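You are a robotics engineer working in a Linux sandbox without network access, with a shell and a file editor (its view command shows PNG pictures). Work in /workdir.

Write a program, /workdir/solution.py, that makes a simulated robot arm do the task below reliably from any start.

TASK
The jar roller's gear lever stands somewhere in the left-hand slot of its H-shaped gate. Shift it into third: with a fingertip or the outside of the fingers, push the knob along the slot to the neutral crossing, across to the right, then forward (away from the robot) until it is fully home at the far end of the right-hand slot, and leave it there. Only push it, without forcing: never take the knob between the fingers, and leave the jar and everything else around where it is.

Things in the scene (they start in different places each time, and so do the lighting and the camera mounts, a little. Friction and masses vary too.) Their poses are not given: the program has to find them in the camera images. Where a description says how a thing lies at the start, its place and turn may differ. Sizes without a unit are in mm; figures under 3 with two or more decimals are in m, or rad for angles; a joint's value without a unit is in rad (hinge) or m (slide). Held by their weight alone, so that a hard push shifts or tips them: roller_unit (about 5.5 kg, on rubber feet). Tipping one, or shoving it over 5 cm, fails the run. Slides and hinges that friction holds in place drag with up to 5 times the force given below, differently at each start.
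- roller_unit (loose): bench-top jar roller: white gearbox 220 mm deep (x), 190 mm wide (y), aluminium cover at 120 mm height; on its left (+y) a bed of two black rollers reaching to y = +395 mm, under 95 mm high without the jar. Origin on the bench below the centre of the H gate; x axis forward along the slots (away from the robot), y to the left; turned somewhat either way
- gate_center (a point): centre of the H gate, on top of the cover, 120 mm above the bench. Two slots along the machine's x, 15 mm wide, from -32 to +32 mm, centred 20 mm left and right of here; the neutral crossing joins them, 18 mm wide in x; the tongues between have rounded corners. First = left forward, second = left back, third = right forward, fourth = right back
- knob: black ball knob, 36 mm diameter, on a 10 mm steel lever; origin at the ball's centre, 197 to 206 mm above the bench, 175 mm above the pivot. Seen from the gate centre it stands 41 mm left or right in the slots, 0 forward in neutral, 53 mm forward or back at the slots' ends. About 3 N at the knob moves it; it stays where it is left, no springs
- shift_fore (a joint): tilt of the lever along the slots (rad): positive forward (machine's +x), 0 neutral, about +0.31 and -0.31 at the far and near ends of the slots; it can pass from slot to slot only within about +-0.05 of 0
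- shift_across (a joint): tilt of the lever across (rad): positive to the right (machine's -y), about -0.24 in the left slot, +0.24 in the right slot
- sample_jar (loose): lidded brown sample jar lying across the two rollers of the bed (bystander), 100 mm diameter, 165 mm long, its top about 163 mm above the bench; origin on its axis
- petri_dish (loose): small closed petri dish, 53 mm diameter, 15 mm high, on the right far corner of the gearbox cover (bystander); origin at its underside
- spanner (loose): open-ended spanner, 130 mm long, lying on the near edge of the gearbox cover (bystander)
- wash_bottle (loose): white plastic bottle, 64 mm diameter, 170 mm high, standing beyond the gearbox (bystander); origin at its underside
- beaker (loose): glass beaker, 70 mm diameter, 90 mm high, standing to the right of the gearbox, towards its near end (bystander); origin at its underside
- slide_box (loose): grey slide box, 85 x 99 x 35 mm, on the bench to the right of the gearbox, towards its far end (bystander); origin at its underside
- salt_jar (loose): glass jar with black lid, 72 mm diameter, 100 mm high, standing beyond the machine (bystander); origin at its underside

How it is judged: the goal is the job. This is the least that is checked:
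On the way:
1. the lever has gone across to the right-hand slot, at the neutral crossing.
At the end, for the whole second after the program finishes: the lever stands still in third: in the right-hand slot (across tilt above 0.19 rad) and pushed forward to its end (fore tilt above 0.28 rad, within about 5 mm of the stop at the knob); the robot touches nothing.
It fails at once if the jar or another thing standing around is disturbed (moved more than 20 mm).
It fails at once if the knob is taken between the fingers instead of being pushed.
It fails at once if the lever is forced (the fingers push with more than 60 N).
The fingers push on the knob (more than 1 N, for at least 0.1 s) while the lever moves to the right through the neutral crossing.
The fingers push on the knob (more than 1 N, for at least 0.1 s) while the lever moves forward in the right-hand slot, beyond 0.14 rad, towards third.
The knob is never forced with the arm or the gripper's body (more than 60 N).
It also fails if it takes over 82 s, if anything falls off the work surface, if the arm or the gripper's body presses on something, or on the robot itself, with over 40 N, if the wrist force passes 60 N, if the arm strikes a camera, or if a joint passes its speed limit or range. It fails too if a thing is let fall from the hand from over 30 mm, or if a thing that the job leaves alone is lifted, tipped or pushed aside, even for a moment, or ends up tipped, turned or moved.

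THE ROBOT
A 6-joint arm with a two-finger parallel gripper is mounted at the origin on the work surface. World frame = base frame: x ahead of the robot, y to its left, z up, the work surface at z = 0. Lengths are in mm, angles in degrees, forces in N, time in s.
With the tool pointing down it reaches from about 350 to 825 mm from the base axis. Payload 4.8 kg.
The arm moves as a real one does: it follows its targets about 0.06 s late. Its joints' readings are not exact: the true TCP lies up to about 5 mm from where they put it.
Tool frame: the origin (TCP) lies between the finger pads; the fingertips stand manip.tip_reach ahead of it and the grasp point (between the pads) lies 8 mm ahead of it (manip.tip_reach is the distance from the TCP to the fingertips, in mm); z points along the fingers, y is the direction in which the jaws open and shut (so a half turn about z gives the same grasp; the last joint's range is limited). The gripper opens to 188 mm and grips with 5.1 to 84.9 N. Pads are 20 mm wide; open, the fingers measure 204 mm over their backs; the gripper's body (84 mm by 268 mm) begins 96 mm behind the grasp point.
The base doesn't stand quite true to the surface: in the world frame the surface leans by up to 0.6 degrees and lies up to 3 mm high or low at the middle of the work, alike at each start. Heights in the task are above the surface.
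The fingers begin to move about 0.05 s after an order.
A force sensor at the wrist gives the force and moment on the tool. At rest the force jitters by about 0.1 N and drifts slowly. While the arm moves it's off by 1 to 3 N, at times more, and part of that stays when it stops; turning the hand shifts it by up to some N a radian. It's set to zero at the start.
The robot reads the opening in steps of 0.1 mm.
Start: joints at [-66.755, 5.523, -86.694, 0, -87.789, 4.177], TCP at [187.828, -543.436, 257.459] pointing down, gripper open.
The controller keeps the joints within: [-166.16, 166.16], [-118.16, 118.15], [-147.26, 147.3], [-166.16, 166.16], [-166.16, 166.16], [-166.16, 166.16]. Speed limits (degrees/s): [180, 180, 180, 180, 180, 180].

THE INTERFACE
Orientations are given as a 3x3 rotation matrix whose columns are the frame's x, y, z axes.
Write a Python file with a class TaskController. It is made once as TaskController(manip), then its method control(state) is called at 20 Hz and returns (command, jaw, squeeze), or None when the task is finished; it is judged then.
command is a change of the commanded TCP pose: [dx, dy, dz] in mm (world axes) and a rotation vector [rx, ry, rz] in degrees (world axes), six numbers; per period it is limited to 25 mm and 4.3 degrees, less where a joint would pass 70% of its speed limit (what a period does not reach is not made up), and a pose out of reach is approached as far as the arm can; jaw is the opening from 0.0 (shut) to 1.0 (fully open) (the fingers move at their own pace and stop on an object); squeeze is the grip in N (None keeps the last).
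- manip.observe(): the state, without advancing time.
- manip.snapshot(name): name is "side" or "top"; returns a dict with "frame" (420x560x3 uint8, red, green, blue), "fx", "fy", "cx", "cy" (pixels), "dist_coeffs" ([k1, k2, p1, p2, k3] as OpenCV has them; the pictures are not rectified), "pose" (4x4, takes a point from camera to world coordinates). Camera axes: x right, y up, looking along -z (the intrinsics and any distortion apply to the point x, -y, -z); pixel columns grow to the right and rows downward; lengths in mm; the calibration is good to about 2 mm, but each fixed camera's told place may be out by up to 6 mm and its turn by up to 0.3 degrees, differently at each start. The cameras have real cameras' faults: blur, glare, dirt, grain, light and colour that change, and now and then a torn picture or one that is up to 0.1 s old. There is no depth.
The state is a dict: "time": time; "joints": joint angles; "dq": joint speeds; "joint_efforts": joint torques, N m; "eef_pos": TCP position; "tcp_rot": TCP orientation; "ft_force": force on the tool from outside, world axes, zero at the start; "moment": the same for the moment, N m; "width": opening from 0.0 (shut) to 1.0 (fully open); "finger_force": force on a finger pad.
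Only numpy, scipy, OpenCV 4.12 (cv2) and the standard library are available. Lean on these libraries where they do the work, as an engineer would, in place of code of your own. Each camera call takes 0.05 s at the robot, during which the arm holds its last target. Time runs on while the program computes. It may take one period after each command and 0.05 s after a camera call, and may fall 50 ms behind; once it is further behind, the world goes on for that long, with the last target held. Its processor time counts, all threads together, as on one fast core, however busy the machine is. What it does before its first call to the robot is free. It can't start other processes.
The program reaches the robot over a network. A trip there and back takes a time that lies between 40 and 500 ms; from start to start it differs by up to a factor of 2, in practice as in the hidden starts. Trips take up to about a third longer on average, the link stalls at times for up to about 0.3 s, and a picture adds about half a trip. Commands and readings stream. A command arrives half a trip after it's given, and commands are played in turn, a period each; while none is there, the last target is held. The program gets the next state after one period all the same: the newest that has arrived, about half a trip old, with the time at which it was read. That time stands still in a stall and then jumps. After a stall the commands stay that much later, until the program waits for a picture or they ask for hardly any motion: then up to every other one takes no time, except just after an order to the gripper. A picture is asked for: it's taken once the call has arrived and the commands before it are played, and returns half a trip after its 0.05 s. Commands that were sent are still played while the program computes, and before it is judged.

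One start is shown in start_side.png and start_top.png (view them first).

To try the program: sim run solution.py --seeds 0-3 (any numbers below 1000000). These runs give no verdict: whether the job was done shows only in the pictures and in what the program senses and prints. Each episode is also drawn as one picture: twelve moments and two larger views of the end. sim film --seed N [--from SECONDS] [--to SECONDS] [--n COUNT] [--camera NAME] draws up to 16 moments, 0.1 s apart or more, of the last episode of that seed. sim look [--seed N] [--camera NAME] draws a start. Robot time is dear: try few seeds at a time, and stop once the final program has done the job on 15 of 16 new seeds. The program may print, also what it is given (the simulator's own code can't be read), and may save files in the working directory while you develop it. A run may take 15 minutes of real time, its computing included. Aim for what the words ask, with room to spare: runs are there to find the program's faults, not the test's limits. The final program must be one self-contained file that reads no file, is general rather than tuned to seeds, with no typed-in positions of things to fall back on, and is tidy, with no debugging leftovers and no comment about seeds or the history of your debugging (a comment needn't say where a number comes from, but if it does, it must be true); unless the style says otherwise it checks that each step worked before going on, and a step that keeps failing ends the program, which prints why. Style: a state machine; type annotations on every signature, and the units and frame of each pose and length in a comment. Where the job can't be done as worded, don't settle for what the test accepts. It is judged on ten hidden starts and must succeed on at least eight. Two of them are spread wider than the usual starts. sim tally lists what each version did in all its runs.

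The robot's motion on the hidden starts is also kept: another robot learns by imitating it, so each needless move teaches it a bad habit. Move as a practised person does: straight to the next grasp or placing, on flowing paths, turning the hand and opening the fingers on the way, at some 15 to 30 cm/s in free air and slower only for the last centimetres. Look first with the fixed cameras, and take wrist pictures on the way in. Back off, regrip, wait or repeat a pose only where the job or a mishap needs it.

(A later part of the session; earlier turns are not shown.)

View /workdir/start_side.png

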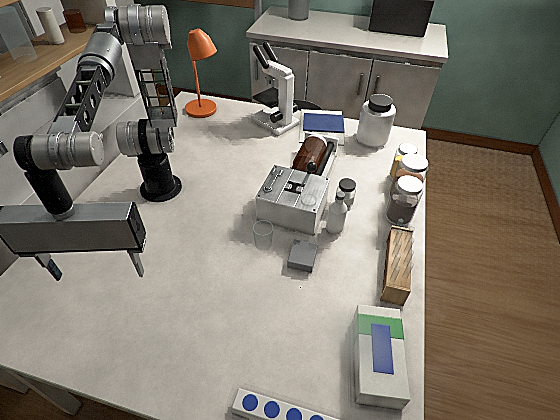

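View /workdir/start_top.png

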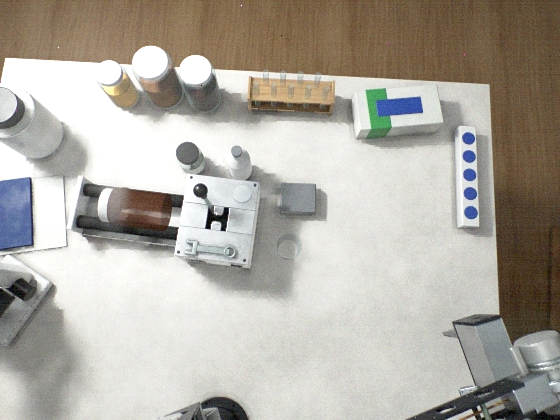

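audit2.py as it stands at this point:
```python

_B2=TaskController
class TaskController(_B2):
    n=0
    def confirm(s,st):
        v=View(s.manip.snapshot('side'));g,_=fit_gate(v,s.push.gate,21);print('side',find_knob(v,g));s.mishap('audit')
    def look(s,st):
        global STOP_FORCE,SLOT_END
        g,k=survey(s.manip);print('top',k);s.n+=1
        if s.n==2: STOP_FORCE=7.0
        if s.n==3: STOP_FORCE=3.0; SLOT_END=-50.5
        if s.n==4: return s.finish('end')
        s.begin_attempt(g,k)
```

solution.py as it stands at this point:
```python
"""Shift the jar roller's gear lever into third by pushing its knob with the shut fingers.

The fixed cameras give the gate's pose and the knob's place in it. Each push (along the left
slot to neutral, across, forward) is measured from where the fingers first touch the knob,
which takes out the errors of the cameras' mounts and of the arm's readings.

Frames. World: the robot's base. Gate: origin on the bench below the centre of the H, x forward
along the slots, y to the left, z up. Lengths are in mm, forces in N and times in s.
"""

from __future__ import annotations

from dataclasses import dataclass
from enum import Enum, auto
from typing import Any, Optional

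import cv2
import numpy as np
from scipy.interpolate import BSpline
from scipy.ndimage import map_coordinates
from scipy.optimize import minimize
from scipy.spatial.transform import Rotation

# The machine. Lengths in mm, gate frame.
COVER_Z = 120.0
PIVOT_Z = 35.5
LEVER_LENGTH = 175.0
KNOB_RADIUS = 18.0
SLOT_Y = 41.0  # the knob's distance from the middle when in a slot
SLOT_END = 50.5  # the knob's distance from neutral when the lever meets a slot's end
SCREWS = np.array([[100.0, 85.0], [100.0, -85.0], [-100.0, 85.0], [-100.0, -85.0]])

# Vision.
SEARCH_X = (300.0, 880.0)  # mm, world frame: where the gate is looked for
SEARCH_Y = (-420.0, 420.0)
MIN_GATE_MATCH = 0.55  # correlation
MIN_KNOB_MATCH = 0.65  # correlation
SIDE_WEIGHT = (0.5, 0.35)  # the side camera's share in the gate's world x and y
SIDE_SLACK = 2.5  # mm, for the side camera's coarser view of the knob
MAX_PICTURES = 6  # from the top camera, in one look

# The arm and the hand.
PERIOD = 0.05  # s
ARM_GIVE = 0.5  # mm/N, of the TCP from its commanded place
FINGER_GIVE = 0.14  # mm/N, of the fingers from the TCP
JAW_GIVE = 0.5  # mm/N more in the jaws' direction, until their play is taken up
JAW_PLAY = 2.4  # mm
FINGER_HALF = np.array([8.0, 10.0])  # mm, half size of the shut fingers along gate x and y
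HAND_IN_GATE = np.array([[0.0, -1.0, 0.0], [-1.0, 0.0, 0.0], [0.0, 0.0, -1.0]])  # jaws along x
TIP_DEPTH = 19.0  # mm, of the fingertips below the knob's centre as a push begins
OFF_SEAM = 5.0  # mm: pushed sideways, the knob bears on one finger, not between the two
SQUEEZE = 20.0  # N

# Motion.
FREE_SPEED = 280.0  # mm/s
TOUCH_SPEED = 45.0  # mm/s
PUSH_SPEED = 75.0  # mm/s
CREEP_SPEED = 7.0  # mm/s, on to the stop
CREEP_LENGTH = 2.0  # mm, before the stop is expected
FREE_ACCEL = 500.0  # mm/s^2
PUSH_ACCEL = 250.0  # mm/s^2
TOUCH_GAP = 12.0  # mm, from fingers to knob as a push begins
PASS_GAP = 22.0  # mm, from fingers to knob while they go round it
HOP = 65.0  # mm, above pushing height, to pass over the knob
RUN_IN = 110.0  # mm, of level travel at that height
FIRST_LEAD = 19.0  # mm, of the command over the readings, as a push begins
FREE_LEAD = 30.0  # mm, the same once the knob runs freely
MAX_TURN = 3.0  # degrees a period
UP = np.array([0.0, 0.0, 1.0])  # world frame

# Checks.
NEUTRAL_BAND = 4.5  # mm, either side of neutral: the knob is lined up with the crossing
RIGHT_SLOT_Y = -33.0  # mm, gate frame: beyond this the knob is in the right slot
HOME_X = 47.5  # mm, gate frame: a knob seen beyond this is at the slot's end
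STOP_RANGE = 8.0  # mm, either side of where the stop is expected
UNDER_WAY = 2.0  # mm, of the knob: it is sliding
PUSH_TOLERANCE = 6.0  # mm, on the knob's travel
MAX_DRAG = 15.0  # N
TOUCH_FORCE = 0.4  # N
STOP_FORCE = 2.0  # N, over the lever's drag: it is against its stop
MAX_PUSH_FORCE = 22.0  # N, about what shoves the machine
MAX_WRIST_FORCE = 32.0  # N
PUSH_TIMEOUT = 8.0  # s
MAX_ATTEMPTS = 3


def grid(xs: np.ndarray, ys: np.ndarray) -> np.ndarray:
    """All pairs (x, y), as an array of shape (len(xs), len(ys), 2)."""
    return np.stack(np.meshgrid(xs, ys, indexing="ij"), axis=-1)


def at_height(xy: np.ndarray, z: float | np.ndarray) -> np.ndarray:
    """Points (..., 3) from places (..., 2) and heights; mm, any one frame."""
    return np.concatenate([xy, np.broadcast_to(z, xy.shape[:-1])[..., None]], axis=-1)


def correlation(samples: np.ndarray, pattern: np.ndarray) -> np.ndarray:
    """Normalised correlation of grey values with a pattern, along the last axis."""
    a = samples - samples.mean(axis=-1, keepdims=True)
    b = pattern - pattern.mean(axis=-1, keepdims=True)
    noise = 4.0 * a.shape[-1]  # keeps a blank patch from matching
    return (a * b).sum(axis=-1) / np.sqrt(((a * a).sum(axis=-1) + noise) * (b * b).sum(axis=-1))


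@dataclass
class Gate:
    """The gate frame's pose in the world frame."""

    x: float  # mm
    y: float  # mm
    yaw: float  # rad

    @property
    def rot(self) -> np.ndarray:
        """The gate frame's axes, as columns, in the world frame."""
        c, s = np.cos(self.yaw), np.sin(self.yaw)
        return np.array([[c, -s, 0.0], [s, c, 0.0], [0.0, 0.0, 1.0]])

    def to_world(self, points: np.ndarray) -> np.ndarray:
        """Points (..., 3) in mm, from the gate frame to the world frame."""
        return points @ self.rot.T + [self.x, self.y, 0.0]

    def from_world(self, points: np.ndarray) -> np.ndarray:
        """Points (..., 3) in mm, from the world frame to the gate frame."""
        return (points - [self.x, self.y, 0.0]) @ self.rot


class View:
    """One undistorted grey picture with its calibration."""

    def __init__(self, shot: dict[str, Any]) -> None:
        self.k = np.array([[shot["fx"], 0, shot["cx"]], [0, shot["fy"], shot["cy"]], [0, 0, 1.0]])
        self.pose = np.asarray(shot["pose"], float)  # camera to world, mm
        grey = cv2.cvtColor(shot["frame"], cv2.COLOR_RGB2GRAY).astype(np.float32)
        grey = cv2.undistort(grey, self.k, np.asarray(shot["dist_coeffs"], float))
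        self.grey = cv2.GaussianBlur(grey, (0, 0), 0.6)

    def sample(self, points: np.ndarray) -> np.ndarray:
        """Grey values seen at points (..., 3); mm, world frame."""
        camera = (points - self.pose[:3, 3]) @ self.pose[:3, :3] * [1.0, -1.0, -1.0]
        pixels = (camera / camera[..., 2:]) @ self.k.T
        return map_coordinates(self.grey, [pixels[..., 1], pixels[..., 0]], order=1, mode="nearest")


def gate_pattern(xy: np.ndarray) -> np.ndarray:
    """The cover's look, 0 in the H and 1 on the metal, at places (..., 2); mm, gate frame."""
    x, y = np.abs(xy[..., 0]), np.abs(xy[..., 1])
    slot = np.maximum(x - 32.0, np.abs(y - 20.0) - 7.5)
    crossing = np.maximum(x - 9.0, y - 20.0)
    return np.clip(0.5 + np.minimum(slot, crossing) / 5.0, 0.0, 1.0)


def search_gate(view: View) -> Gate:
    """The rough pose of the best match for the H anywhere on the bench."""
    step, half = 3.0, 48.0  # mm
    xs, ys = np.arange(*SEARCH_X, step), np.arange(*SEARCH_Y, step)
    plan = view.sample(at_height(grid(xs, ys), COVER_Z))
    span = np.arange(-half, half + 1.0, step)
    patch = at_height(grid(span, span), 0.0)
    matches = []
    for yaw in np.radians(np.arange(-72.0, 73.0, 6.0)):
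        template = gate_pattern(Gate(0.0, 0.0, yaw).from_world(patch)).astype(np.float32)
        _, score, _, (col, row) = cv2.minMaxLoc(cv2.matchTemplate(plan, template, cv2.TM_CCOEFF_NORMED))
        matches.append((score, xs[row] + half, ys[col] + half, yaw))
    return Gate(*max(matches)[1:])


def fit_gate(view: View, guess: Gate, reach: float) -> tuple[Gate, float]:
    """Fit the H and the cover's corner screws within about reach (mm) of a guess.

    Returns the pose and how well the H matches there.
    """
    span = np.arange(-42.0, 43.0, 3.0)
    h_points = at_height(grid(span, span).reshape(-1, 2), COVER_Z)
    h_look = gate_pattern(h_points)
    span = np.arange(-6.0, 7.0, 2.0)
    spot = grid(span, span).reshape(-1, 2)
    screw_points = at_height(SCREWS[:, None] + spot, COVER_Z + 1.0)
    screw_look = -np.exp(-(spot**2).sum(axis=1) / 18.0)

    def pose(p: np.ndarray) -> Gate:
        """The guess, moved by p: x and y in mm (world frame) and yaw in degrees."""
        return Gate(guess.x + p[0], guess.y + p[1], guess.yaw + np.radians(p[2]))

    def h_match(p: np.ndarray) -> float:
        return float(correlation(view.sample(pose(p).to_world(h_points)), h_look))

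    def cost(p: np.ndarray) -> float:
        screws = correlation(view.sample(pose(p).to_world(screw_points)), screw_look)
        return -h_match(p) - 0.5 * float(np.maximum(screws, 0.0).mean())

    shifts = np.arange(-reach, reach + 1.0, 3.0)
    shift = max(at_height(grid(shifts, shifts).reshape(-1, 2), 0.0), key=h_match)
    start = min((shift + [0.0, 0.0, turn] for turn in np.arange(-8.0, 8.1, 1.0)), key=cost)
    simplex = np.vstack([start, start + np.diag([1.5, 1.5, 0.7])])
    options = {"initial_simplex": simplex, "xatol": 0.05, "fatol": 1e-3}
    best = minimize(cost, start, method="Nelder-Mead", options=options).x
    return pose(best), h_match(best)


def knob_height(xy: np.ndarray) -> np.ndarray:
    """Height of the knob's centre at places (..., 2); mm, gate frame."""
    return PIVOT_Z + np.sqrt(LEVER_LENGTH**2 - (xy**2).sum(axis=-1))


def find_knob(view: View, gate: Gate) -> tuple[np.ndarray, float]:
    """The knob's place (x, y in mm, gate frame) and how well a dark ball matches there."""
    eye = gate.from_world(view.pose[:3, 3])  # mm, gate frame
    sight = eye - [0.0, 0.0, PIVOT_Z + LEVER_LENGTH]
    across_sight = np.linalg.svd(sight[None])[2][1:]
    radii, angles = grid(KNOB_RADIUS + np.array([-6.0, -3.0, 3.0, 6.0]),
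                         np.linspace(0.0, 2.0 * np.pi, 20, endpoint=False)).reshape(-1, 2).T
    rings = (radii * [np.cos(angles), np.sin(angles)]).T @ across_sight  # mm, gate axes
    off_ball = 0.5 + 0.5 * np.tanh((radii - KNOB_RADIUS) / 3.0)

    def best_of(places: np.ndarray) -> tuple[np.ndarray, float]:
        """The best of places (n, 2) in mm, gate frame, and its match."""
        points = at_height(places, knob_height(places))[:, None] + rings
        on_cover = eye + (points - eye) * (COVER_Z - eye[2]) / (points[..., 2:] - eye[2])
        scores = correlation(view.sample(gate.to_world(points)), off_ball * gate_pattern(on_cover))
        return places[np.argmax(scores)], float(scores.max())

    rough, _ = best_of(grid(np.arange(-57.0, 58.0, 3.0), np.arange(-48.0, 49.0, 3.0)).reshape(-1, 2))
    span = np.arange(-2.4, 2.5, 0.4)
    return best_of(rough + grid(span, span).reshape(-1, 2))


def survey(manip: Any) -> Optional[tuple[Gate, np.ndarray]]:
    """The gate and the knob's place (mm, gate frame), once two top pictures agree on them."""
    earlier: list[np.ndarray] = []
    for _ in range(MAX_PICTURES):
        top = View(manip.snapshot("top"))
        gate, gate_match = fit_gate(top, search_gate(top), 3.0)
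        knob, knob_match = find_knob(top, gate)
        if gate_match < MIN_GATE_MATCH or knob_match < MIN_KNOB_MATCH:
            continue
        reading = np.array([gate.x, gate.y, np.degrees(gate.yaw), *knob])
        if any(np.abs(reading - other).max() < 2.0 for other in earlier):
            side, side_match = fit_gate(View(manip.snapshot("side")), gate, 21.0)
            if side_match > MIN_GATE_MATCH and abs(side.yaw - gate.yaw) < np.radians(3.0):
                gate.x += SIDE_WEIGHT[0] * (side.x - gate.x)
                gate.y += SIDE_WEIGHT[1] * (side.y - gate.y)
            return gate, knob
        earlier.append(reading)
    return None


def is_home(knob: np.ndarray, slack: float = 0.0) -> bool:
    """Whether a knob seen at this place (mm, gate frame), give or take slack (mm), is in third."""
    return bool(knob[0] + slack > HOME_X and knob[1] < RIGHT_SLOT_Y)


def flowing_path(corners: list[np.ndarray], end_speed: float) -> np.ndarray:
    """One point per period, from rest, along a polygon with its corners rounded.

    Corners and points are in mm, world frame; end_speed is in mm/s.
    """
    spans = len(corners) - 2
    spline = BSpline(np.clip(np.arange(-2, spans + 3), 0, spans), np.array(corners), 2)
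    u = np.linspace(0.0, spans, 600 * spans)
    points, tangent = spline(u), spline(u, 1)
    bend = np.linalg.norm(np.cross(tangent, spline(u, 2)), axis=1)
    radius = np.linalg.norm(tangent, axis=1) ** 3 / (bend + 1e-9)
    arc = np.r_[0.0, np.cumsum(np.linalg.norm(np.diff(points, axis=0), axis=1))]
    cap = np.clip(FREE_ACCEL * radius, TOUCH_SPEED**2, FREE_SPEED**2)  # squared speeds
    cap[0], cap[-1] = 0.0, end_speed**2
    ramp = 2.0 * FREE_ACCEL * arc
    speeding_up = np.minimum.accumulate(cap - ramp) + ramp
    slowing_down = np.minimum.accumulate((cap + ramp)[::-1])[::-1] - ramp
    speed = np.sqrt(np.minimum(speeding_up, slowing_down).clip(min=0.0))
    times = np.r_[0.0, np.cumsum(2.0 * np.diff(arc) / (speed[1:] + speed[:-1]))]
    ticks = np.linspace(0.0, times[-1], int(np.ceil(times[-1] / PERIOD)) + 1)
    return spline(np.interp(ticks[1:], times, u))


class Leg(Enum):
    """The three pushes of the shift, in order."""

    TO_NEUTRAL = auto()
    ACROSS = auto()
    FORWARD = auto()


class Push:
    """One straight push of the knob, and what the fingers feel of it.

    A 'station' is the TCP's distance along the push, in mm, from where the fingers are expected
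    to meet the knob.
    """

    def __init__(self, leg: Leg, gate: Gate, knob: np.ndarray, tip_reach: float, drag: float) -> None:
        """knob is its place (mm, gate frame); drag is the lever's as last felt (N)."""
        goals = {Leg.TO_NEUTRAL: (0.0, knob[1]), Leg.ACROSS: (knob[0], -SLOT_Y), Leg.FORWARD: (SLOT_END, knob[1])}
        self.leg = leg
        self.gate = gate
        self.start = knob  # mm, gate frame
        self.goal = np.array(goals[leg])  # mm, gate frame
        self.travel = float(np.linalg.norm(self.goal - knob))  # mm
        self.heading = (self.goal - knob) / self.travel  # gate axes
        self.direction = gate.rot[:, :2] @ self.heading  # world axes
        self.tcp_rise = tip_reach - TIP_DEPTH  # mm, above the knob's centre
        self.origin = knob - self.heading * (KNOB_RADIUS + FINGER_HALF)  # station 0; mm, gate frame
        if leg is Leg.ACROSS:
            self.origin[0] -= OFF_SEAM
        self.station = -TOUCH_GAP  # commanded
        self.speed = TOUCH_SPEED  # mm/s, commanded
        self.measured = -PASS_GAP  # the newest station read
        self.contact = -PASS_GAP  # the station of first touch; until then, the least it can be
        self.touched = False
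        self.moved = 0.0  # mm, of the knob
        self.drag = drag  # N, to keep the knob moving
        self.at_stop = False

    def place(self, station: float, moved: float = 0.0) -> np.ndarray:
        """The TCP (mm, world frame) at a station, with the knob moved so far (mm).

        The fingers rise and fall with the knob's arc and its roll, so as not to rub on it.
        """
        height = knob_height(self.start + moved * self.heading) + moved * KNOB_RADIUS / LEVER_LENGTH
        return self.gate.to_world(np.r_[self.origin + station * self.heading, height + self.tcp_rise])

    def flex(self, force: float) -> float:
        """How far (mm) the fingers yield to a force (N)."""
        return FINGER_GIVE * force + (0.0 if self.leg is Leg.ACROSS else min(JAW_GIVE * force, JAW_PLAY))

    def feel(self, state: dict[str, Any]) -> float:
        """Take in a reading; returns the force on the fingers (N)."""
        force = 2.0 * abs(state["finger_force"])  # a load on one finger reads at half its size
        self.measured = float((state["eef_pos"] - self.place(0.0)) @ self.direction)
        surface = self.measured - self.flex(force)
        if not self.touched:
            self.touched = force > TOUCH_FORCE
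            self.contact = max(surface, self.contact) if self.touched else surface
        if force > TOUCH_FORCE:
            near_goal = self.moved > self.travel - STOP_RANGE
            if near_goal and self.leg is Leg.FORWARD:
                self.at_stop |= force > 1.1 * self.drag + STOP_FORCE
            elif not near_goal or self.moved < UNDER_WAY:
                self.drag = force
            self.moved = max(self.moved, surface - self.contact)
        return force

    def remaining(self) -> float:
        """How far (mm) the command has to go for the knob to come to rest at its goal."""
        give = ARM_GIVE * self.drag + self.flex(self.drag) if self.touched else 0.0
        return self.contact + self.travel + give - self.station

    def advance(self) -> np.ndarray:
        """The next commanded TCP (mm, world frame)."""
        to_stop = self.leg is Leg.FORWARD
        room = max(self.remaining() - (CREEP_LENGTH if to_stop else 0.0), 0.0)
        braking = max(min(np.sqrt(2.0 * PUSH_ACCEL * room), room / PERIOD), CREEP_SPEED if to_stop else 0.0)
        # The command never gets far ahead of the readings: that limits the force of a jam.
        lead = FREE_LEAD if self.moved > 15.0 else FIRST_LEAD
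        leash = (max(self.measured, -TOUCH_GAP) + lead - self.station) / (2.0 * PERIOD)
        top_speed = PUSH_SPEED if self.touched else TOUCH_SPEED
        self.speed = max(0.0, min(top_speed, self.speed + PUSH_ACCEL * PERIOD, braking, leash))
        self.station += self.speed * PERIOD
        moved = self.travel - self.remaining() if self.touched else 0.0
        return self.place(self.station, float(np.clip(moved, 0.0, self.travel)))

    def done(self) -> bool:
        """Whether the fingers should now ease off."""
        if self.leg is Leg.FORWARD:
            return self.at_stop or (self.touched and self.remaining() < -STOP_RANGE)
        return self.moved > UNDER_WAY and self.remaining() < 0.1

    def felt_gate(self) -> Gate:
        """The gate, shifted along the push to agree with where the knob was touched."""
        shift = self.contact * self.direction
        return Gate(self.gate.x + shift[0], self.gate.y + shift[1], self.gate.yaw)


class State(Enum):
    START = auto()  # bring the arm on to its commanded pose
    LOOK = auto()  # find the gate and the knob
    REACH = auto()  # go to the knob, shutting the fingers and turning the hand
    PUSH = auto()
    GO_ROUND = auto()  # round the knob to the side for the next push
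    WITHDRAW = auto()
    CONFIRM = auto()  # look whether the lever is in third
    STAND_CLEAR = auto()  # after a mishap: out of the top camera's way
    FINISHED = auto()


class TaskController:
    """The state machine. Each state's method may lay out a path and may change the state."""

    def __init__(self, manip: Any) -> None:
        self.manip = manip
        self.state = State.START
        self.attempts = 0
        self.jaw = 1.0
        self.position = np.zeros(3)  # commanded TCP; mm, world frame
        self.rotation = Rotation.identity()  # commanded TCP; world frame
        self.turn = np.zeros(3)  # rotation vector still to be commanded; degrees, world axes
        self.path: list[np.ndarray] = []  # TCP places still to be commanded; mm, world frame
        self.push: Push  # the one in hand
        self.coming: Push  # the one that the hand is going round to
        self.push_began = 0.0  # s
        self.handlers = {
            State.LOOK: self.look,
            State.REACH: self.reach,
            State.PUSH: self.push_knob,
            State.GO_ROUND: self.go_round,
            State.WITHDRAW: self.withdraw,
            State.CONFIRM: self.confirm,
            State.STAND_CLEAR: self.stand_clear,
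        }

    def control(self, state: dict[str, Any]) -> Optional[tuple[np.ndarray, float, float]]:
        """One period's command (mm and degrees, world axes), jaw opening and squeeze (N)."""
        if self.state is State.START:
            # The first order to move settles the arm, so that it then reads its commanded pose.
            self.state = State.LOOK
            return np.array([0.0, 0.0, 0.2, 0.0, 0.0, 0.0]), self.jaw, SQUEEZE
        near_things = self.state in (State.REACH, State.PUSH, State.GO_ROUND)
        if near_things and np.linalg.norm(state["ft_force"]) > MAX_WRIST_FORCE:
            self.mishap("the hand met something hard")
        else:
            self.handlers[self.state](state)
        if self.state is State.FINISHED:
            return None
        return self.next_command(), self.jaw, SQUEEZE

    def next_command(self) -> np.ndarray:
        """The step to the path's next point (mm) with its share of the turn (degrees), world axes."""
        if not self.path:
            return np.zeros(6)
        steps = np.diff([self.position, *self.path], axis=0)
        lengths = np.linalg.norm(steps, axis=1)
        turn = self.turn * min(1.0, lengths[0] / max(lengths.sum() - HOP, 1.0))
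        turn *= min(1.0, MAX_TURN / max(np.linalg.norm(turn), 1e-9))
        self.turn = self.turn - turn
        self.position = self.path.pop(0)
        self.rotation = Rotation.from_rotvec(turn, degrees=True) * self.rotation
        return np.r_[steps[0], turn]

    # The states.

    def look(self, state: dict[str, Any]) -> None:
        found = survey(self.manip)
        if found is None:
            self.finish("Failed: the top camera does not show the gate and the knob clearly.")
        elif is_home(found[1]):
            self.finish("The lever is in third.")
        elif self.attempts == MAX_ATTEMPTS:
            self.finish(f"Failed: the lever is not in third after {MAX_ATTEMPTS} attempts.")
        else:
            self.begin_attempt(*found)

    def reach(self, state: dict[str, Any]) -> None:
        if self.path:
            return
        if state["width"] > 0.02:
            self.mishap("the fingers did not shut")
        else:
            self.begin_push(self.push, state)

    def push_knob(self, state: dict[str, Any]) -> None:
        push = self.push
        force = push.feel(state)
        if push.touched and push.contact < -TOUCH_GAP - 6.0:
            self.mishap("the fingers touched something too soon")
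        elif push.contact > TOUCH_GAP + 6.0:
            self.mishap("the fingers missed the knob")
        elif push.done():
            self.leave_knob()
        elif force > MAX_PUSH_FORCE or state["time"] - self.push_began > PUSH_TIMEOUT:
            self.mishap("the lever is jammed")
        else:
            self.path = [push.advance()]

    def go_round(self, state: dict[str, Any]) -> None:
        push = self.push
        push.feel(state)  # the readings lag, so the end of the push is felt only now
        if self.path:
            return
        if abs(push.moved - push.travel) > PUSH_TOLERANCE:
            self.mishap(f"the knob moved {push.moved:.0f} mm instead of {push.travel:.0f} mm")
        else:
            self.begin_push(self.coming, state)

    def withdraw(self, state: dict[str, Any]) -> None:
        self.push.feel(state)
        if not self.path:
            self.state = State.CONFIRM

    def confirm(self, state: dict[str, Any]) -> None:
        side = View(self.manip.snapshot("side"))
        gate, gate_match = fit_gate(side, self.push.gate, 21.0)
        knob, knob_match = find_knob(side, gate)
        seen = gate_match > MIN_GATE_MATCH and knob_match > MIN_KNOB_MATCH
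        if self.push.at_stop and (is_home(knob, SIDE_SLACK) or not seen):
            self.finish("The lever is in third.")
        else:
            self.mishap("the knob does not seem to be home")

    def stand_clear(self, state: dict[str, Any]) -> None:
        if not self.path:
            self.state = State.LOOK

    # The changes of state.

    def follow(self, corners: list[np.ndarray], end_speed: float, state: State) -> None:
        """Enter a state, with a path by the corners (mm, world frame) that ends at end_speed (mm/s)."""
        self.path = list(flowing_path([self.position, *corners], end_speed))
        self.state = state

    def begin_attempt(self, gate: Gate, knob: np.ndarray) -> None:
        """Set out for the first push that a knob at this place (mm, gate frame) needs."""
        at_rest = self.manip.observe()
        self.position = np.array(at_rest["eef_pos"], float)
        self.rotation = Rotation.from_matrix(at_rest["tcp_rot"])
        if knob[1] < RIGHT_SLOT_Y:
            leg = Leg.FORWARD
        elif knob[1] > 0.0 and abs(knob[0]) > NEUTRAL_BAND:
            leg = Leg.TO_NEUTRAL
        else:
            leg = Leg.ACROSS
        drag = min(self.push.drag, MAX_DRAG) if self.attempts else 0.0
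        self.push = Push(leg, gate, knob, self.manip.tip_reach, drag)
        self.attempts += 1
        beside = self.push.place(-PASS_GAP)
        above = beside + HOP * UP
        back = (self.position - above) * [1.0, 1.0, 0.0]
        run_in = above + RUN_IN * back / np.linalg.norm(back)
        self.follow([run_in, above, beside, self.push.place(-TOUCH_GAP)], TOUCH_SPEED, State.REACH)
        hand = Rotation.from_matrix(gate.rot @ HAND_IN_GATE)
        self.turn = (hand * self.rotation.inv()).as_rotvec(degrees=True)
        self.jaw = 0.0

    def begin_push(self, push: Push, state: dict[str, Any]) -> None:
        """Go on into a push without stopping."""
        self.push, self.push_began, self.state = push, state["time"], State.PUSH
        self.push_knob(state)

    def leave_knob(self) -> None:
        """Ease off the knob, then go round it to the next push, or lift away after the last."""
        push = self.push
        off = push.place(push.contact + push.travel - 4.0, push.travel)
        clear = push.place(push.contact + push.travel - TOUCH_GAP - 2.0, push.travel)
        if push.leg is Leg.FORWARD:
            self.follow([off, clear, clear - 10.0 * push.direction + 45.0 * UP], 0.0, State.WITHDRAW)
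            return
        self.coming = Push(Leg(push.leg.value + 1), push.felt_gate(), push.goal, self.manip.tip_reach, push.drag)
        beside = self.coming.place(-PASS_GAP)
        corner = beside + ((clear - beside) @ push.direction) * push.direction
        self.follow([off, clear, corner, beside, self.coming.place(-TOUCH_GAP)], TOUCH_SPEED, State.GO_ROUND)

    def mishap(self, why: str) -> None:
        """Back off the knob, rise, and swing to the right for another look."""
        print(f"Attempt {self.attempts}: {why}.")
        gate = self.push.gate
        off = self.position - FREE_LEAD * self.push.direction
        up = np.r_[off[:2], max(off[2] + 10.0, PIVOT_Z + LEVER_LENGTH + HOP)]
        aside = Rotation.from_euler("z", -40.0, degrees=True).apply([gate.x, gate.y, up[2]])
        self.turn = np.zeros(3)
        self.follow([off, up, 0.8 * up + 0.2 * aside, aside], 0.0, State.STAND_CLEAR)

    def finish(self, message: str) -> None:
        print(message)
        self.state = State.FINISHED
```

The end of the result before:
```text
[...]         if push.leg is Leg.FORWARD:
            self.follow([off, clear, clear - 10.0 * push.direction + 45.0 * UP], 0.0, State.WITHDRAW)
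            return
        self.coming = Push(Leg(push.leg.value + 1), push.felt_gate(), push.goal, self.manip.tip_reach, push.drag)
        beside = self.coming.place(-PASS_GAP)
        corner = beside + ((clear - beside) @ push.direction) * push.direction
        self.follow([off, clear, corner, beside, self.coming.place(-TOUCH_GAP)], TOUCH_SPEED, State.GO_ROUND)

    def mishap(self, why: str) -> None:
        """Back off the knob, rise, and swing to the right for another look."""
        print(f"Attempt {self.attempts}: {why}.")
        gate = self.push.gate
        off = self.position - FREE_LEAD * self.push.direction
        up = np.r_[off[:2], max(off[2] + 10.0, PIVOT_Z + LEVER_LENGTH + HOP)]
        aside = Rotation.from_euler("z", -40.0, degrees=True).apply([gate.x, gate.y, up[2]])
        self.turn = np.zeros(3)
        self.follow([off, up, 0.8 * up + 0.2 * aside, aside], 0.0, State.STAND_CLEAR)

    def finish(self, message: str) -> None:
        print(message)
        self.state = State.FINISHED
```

```bash
cd /workdir; python3 - <<'E'
s=open('solution.py').read()
def rep(a,b):
    global s
    assert s.count(a)==1,a
    s=s.replace(a,b)
rep("bears on one finger, not between the two","bears on one finger, not on their seam")
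rep("FIRST_LEAD = 19.0  # mm, of the command over the readings, as a push begins\nFREE_LEAD = 30.0  # mm, the same once the knob runs freely\n",
    "FIRST_LEAD = 19.0  # mm, of the command over the readings, as a push begins\nFREE_LEAD = 30.0  # mm, the same once the knob has moved by FREE_RUN\nFREE_RUN = 15.0  # mm\nLIFT = 45.0  # mm, at the end\n")
rep("self.moved > 15.0","self.moved > FREE_RUN")
rep("MAX_PICTURES =","SIDE_REACH = 21.0  # mm, by which the side camera may see the gate elsewhere\nMAX_PICTURES =")
rep('''gate, 21.0)
            if''','''gate, SIDE_REACH)
            if''')
rep("self.push.gate, 21.0)","self.push.gate, SIDE_REACH)")
rep("UNDER_WAY =","TOUCH_RANGE = 18.0  # mm, either side of where the first touch is expected\nUNDER_WAY =")
rep("push.contact < -TOUCH_GAP - 6.0","push.contact < -TOUCH_RANGE");rep("push.contact > TOUCH_GAP + 6.0","push.contact > TOUCH_RANGE")
rep("    span = np.arange(-42.0, 43.0, 3.0)\n","    # The points to be compared are in mm, gate frame.\n    span = np.arange(-42.0, 43.0, 3.0)\n")
rep("np.degrees(gate.yaw), *knob])","np.degrees(gate.yaw), *knob])  # mm and degrees")
rep("    def h_match(p: np.ndarray) -> float:\n",'    def h_match(p: np.ndarray) -> float:\n        """How well the H matches at pose(p)."""\n')
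rep("    def cost(p: np.ndarray) -> float:\n",'    def cost(p: np.ndarray) -> float:\n        """How badly the H and the screws together match at pose(p)."""\n')
rep("        beside = self.push.place(-PASS_GAP)\n","        # The path's corners; mm, world frame.\n        beside = self.push.place(-PASS_GAP)\n")
rep("        off = push.place(push.contact + push.travel - 4.0","        # The path's corners; mm, world frame.\n        off = push.place(push.contact + push.travel - 4.0")
rep("        off = self.position - FREE_LEAD","        # The path's corners; mm, world frame.\n        off = self.position - FREE_LEAD")
rep("45.0 * UP","LIFT * UP")
rep("        steps = np.diff([self.position, *self.path], axis=0)\n","        # The turn is spread along the path and is over before the hand comes down.\n        steps = np.diff([self.position, *self.path], axis=0)\n")
rep('''            self.finish("The lever is in third.")
        else:
            self.mishap("the knob does not''','''            sight = f"seen {knob[0]:.0f} mm forward, {-knob[1]:.0f} mm right" if seen else "not seen"
            self.finish(f"The lever is in third: stop felt, knob {sight}.")
        else:
            self.mishap("the knob does not''')
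rep('''            self.finish("The lever is in third.")''','''            self.finish("The lever is in third: knob seen from above.")''')
rep('''    def finish(self, message: str) -> None:
''','''    def finish(self, message: str) -> None:
        """Say how it went, and end the program."""
''')
open('solution.py','w').write(s)
E
cat solution.py devtail.py > dev.py; for s in 203 209 212 256 257; do sim run dev.py --seeds $s | grep -v -e drawn -e '^1 run'; done
```

```text
seed 203: ran (13.93 s)
  peaks (forces smoothed over 0.04 s; joint_speed as a share of its limit): {'wrist_N': 11.18, 'joint_speed': 0.18}
  printed:
    The lever is in third: stop felt, knob seen 48 mm forward, 43 mm right.
    650_-5 yaw 18 maxF 9.6 start [ 190.3 -542.2  256.5]
    TO_NEUTRAL [ 6.4 41.2] contact 3.9 travel 6.4 moved 9.1 drag 5.6 stop 0
    ACROSS [ 0.  41.2] contact 7.7 travel 82.2 moved 83.0 drag 5.8 stop 0
    FORWARD [  0. -41.] contact -4.1 travel 50.5 moved 52.1 drag 5.5 stop 1
    side 0.89 [ 47.6 -42.8] 0.93 shots 4 unit moved [0.  0.1]
seed 209: ran (13.0 s, 0.08 s of it while the program computed)
  peaks (forces smoothed over 0.04 s; joint_speed as a share of its limit): {'wrist_N': 12.82, 'joint_speed': 0.32}
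  printed:
    The lever is in third: stop felt, knob seen 50 mm forward, 43 mm right.
    495_22 yaw -34 maxF 10.7 start [ 190.2 -542.2  256.5]
    TO_NEUTRAL [12.8 40.6] contact 1.7 travel 12.8 moved 12.1 drag 5.6 stop 0
    ACROSS [ 0.  40.6] contact 1.9 travel 81.6 moved 85.0 drag 5.3 stop 0
    FORWARD [  0. -41.] contact 0.1 travel 50.5 moved 47.8 drag 5.5 stop 1
    side 0.75 [ 49.8 -43.4] 0.97 shots 4 unit moved [-0.4  0.4]
seed 212: ran (12.94 s, 0.08 s of it while the program computed)
  peaks (forces smoothed over 0.04 s; joint_speed as a share of its limit): {'wrist_N': 12.7, 'joint_speed': 0.32}
  printed:
    The lever is in third: stop felt, knob seen 50 mm forward, 43 mm right.
    418_-176 yaw -22 maxF 11.4 start [ 189.8 -542.5  256.8]
    TO_NEUTRAL [ 4.8 40.2] contact 4.7 travel 4.8 moved 6.4 drag 5.4 stop 0
    ACROSS [ 0.  40.2] contact -1.8 travel 81.2 moved 82.4 drag 5.9 stop 0
    FORWARD [  0. -41.] contact -1.8 travel 50.5 moved 50.4 drag 5.4 stop 1
    side 0.80 [ 50.2 -42.8] 0.90 shots 4 unit moved [-0.1 -0.2]
seed 256: ran (11.27 s, 0.07 s of it while the program computed)
  peaks (forces smoothed over 0.04 s; joint_speed as a share of its limit): {'wrist_N': 11.38, 'joint_speed': 0.31}
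  printed:
    The lever is in third: stop felt, knob seen 52 mm forward, 42 mm right.
    506_-29 yaw -28 maxF 10.5 start [ 189.1 -542.4  257.3]
    ACROSS [ 1.6 40.8] contact 2.1 travel 81.8 moved 84.4 drag 3.4 stop 0
    FORWARD [  1.6 -41. ] contact -0.6 travel 48.9 moved 49.2 drag 4.6 stop 1
    side 0.80 [ 51.8 -42.4] 0.94 shots 4 unit moved [ 0.1 -0.1]
seed 257: ran (12.89 s, 0.12 s of it while the program computed)
  peaks (forces smoothed over 0.04 s; joint_speed as a share of its limit): {'wrist_N': 12.52, 'joint_speed': 0.23}
  printed:
    The lever is in third: stop felt, knob seen 49 mm forward, 39 mm right.
    554_96 yaw 41 maxF 12.0 start [ 190.  -542.1  256.6]
    ACROSS [ 1.8 40. ] contact -1.2 travel 81.0 moved 79.7 drag 5.7 stop 0
    FORWARD [  1.8 -41. ] contact -1.1 travel 48.7 moved 47.0 drag 5.6 stop 1
    side 0.93 [ 49.2 -39. ] 0.78 shots 4 unit moved [ 0.1 -0. ]
```

```bash
cd /workdir; sim run solution.py --seeds 5000-5007 | grep -v 'printed:'; sim run solution.py --seeds 5008-5015 | grep -v 'printed:'; sim tally | tail -8
```

```text
seed 5000: ran (12.97 s, 0.12 s of it while the program computed)
  peaks (forces smoothed over 0.04 s; joint_speed as a share of its limit): {'wrist_N': 12.5, 'joint_speed': 0.26}
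    The lever is in third: stop felt, knob seen 49 mm forward, 42 mm right.
seed 5001: ran (14.9 s, 0.17 s of it while the program computed)
  peaks (forces smoothed over 0.04 s; joint_speed as a share of its limit): {'wrist_N': 13.67, 'joint_speed': 0.2}
    The lever is in third: stop felt, knob seen 48 mm forward, 42 mm right.
seed 5002: ran (12.92 s, 0.11 s of it while the program computed)
  peaks (forces smoothed over 0.04 s; joint_speed as a share of its limit): {'wrist_N': 12.58, 'joint_speed': 0.3}
    The lever is in third: stop felt, knob seen 50 mm forward, 40 mm right.
seed 5003: ran (12.74 s, 0.06 s of it while the program computed)
  peaks (forces smoothed over 0.04 s; joint_speed as a share of its limit): {'wrist_N': 12.16, 'joint_speed': 0.22}
    The lever is in third: stop felt, knob seen 49 mm forward, 40 mm right.
seed 5004: ran (13.55 s, 0.14 s of it while the program computed)
  peaks (forces smoothed over 0.04 s; joint_speed as a share of its limit): {'wrist_N': 13.1, 'joint_speed': 0.23}
    The lever is in third: stop felt, knob seen 50 mm forward, 39 mm right.
seed 5005: ran (13.64 s, 0.13 s of it while the program computed)
  peaks (forces smoothed over 0.04 s; joint_speed as a share of its limit): {'wrist_N': 14.27, 'joint_speed': 0.24}
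    The lever is in third: stop felt, knob seen 48 mm forward, 39 mm right.
seed 5006: ran (12.34 s, 0.06 s of it while the program computed)
  peaks (forces smoothed over 0.04 s; joint_speed as a share of its limit): {'wrist_N': 11.49, 'joint_speed': 0.33}
    The lever is in third: stop felt, knob seen 50 mm forward, 40 mm right.
seed 5007: ran (13.76 s, 0.08 s of it while the program computed)
  peaks (forces smoothed over 0.04 s; joint_speed as a share of its limit): {'wrist_N': 13.22, 'joint_speed': 0.21}
    The lever is in third: stop felt, knob seen 48 mm forward, 40 mm right.
seed 5000 drawn, picture: /workdir/pics/film_40_5000.png
seed 5001 drawn, picture: /workdir/pics/film_40_5001.png
seed 5002 drawn, picture: /workdir/pics/film_40_5002.png
seed 5003 drawn, picture: /workdir/pics/film_40_5003.png
seed 5004 drawn, picture: /workdir/pics/film_40_5004.png
seed 5005 drawn, picture: /workdir/pics/film_40_5005.png
seed 5006 drawn, picture: /workdir/pics/film_40_5006.png
seed 5007 drawn, picture: /workdir/pics/film_40_5007.png
8 run
seed 5008: ran (13.42 s, 0.09 s of it while the program computed)
  peaks (forces smoothed over 0.04 s; joint_speed as a share of its limit): {'wrist_N': 11.59, 'joint_speed': 0.22}
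    The lever is in third: stop felt, knob seen 46 mm forward, 42 mm right.
seed 5009: ran (11.3 s, 0.1 s of it while the program computed)
  peaks (forces smoothed over 0.04 s; joint_speed as a share of its limit): {'wrist_N': 14.38, 'joint_speed': 0.25}
    The lever is in third: stop felt, knob seen 48 mm forward, 42 mm right.
seed 5010: ran (13.14 s, 0.08 s of it while the program computed)
  peaks (forces smoothed over 0.04 s; joint_speed as a share of its limit): {'wrist_N': 10.32, 'joint_speed': 0.29}
    The lever is in third: stop felt, knob seen 50 mm forward, 39 mm right.
seed 5011: ran (13.94 s)
  peaks (forces smoothed over 0.04 s; joint_speed as a share of its limit): {'wrist_N': 12.85, 'joint_speed': 0.25}
    The lever is in third: stop felt, knob seen 49 mm forward, 43 mm right.
seed 5012: ran (13.87 s)
  peaks (forces smoothed over 0.04 s; joint_speed as a share of its limit): {'wrist_N': 12.67, 'joint_speed': 0.31}
    The lever is in third: stop felt, knob seen 51 mm forward, 39 mm right.
seed 5013: ran (13.5 s, 0.08 s of it while the program computed)
  peaks (forces smoothed over 0.04 s; joint_speed as a share of its limit): {'wrist_N': 14.18, 'joint_speed': 0.26}
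    The lever is in third: stop felt, knob seen 49 mm forward, 41 mm right.
seed 5014: ran (12.94 s, 0.07 s of it while the program computed)
  peaks (forces smoothed over 0.04 s; joint_speed as a share of its limit): {'wrist_N': 8.01, 'joint_speed': 0.35}
    The lever is in third: stop felt, knob seen 54 mm forward, 39 mm right.
seed 5015: ran (12.38 s, 0.07 s of it while the program computed)
  peaks (forces smoothed over 0.04 s; joint_speed as a share of its limit): {'wrist_N': 11.63, 'joint_speed': 0.3}
    The lever is in third: stop felt, knob seen 51 mm forward, 39 mm right.
seed 5008 drawn, picture: /workdir/pics/film_48_5008.png
seed 5009 drawn, picture: /workdir/pics/film_48_5009.png
seed 5010 drawn, picture: /workdir/pics/film_48_5010.png
seed 5011 drawn, picture: /workdir/pics/film_48_5011.png
seed 5012 drawn, picture: /workdir/pics/film_48_5012.png
seed 5013 drawn, picture: /workdir/pics/film_48_5013.png
seed 5014 drawn, picture: /workdir/pics/film_48_5014.png
seed 5015 drawn, picture: /workdir/pics/film_48_5015.png
8 run
version 3, dev.py: 2 runs, on seeds 0-1; peak wrist force 28 N, highest fall 0 mm, largest shift of a thing to be left alone 20 mm
version 4, dev.py: 4 runs, on seeds 0-3; peak wrist force 17 N, highest fall 0 mm, largest shift of a thing to be left alone 0 mm
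version 5, dev.py: 8 runs, on seeds 4-11; peak wrist force 18 N, highest fall 0 mm, largest shift of a thing to be left alone 0 mm
version 6, dev2.py: 2 runs, on seeds 5,9; peak wrist force 12 N, highest fall 0 mm, largest shift of a thing to be left alone 0 mm
version 7, dev2.py: 1 runs, on seeds 5; peak wrist force 19 N, highest fall 0 mm, largest shift of a thing to be left alone 0 mm
version 8, dev2.py: 1 runs, on seeds 3; peak wrist force 23 N, highest fall 0 mm, largest shift of a thing to be left alone 5 mm
version 9, dev.py: 5 runs, on seeds 203,209,212,256-257; peak wrist force 13 N, highest fall 0 mm, largest shift of a thing to be left alone 0 mm
version 10, solution.py as it stands: 16 runs, on seeds 5000-5015; peak wrist force 14 N, highest fall 0 mm, largest shift of a thing to be left alone 0 mm
```

```bash
cd /workdir; sed -i 's/if s.n==3: STOP_FORCE=3.0; SLOT_END=-50.5/if s.n==3: return s.finish("end")/; s/if s.n==2: STOP_FORCE=7.0/if s.n==2: STOP_FORCE=5.0; SLOT_END=max(50.5,k[0]+1)/' audit2.py; cat solution.py devtail.py audit2.py > dev2.py; for s in 5008 5014; do sim run dev2.py --seeds $s | grep -v drawn; done
```

View /workdir/pics/film_48_5008.png

```text
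seed 5008: ran (25.48 s, 0.05 s of it while the program computed)
  peaks (forces smoothed over 0.04 s; joint_speed as a share of its limit): {'wrist_N': 14.94, 'joint_speed': 0.22}
  printed:
    top [-25.8  40.6]
    side (array([ 45.8, -40.8]), 0.8512968979783667)
    Attempt 1: audit.
    top [ 48.8 -37.2]
    side (array([ 46.4, -41. ]), 0.8267798386005223)
    Attempt 2: audit.
    top [ 49.4 -37.4]
    end
    498_-43 yaw 35 maxF 13.1 start [ 189.8 -542.3  256.7]
    TO_NEUTRAL [-25.8  40.6] contact 2.6 travel 25.8 moved 23.1 drag 6.6 stop 0
    ACROSS [ 0.  40.6] contact 0.1 travel 81.6 moved 80.2 drag 5.7 stop 0
    FORWARD [  0. -41.] contact -3.2 travel 50.5 moved 52.8 drag 5.4 stop 1
    FORWARD [ 48.8 -37.2] contact 3.1 travel 1.7 moved 0.5 drag 5.4 stop 1
    side 0.94 [ 46.8 -41. ] 0.83 shots 11 unit moved [-0.1 -0. ]
1 run
seed 5014: ran (23.8 s, 0.15 s of it while the program computed)
  peaks (forces smoothed over 0.04 s; joint_speed as a share of its limit): {'wrist_N': 11.77, 'joint_speed': 0.35}
  printed:
    top [-49.2  40.6]
    side (array([ 53.6, -38.6]), 0.9328944695375585)
    Attempt 1: audit.
    top [ 51.4 -38.6]
    side (array([ 53.6, -38.6]), 0.9336429041079796)
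    Attempt 2: audit.
    top [ 51.8 -38.2]
    end
    465_-53 yaw -19 maxF 11.1 start [ 190.  -542.2  256.3]
    TO_NEUTRAL [-49.2  40.6] contact -1.3 travel 49.2 moved 48.9 drag 2.9 stop 0
    ACROSS [ 0.  40.6] contact -3.8 travel 81.6 moved 82.4 drag 5.9 stop 0
    FORWARD [  0. -41.] contact -0.5 travel 50.5 moved 52.5 drag 2.6 stop 1
    FORWARD [ 51.4 -38.6] contact -1.2 travel 1.0 moved 0.0 drag 2.6 stop 1
    side 0.76 [ 53.6 -38.6] 0.93 shots 11 unit moved [0.3 0.2]
1 run
```

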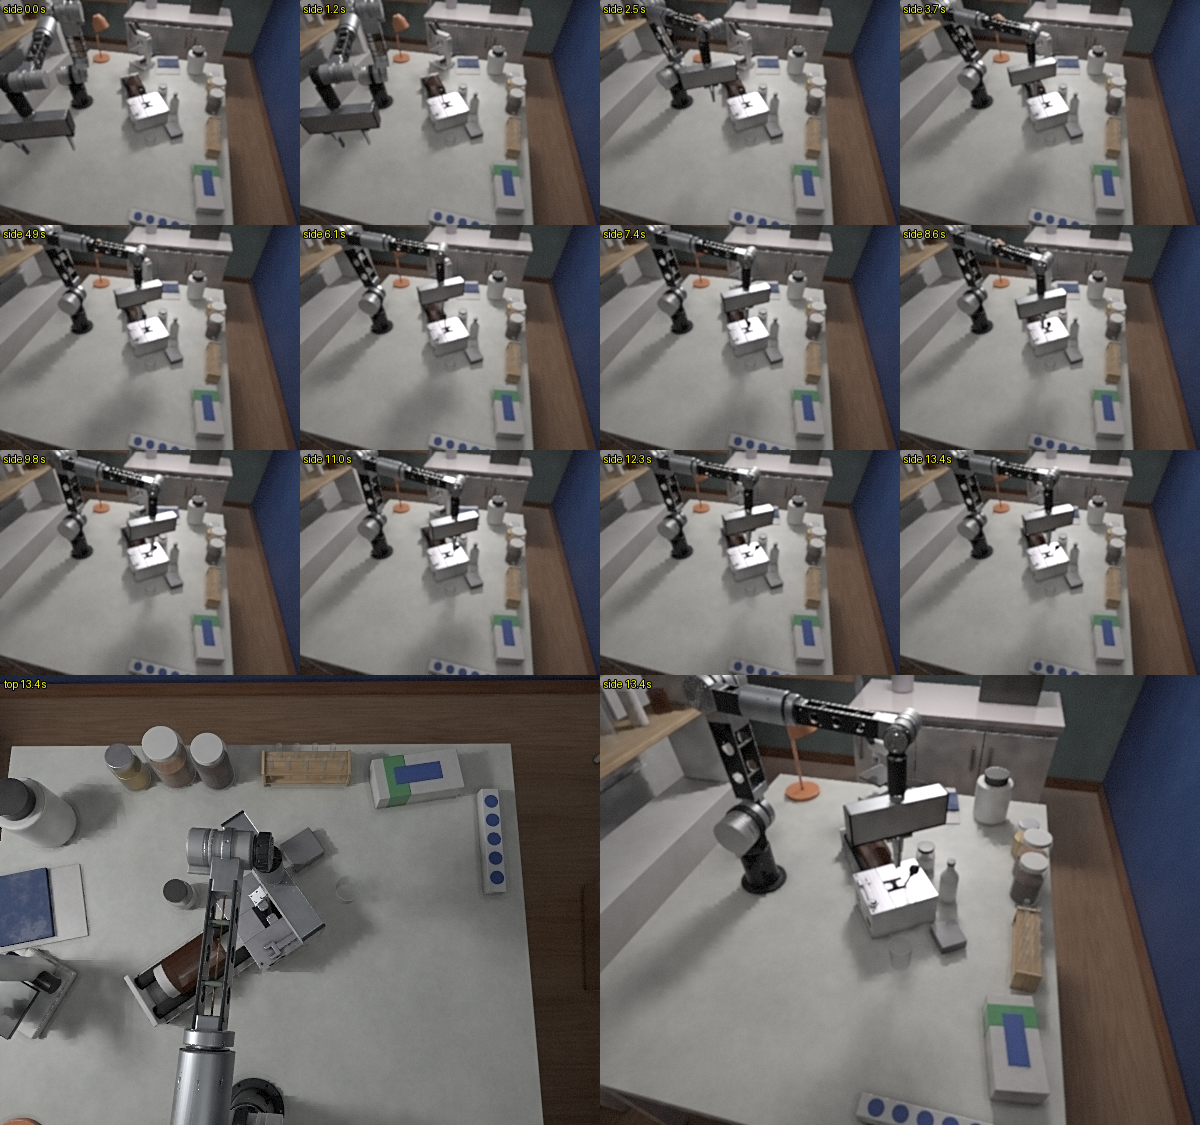

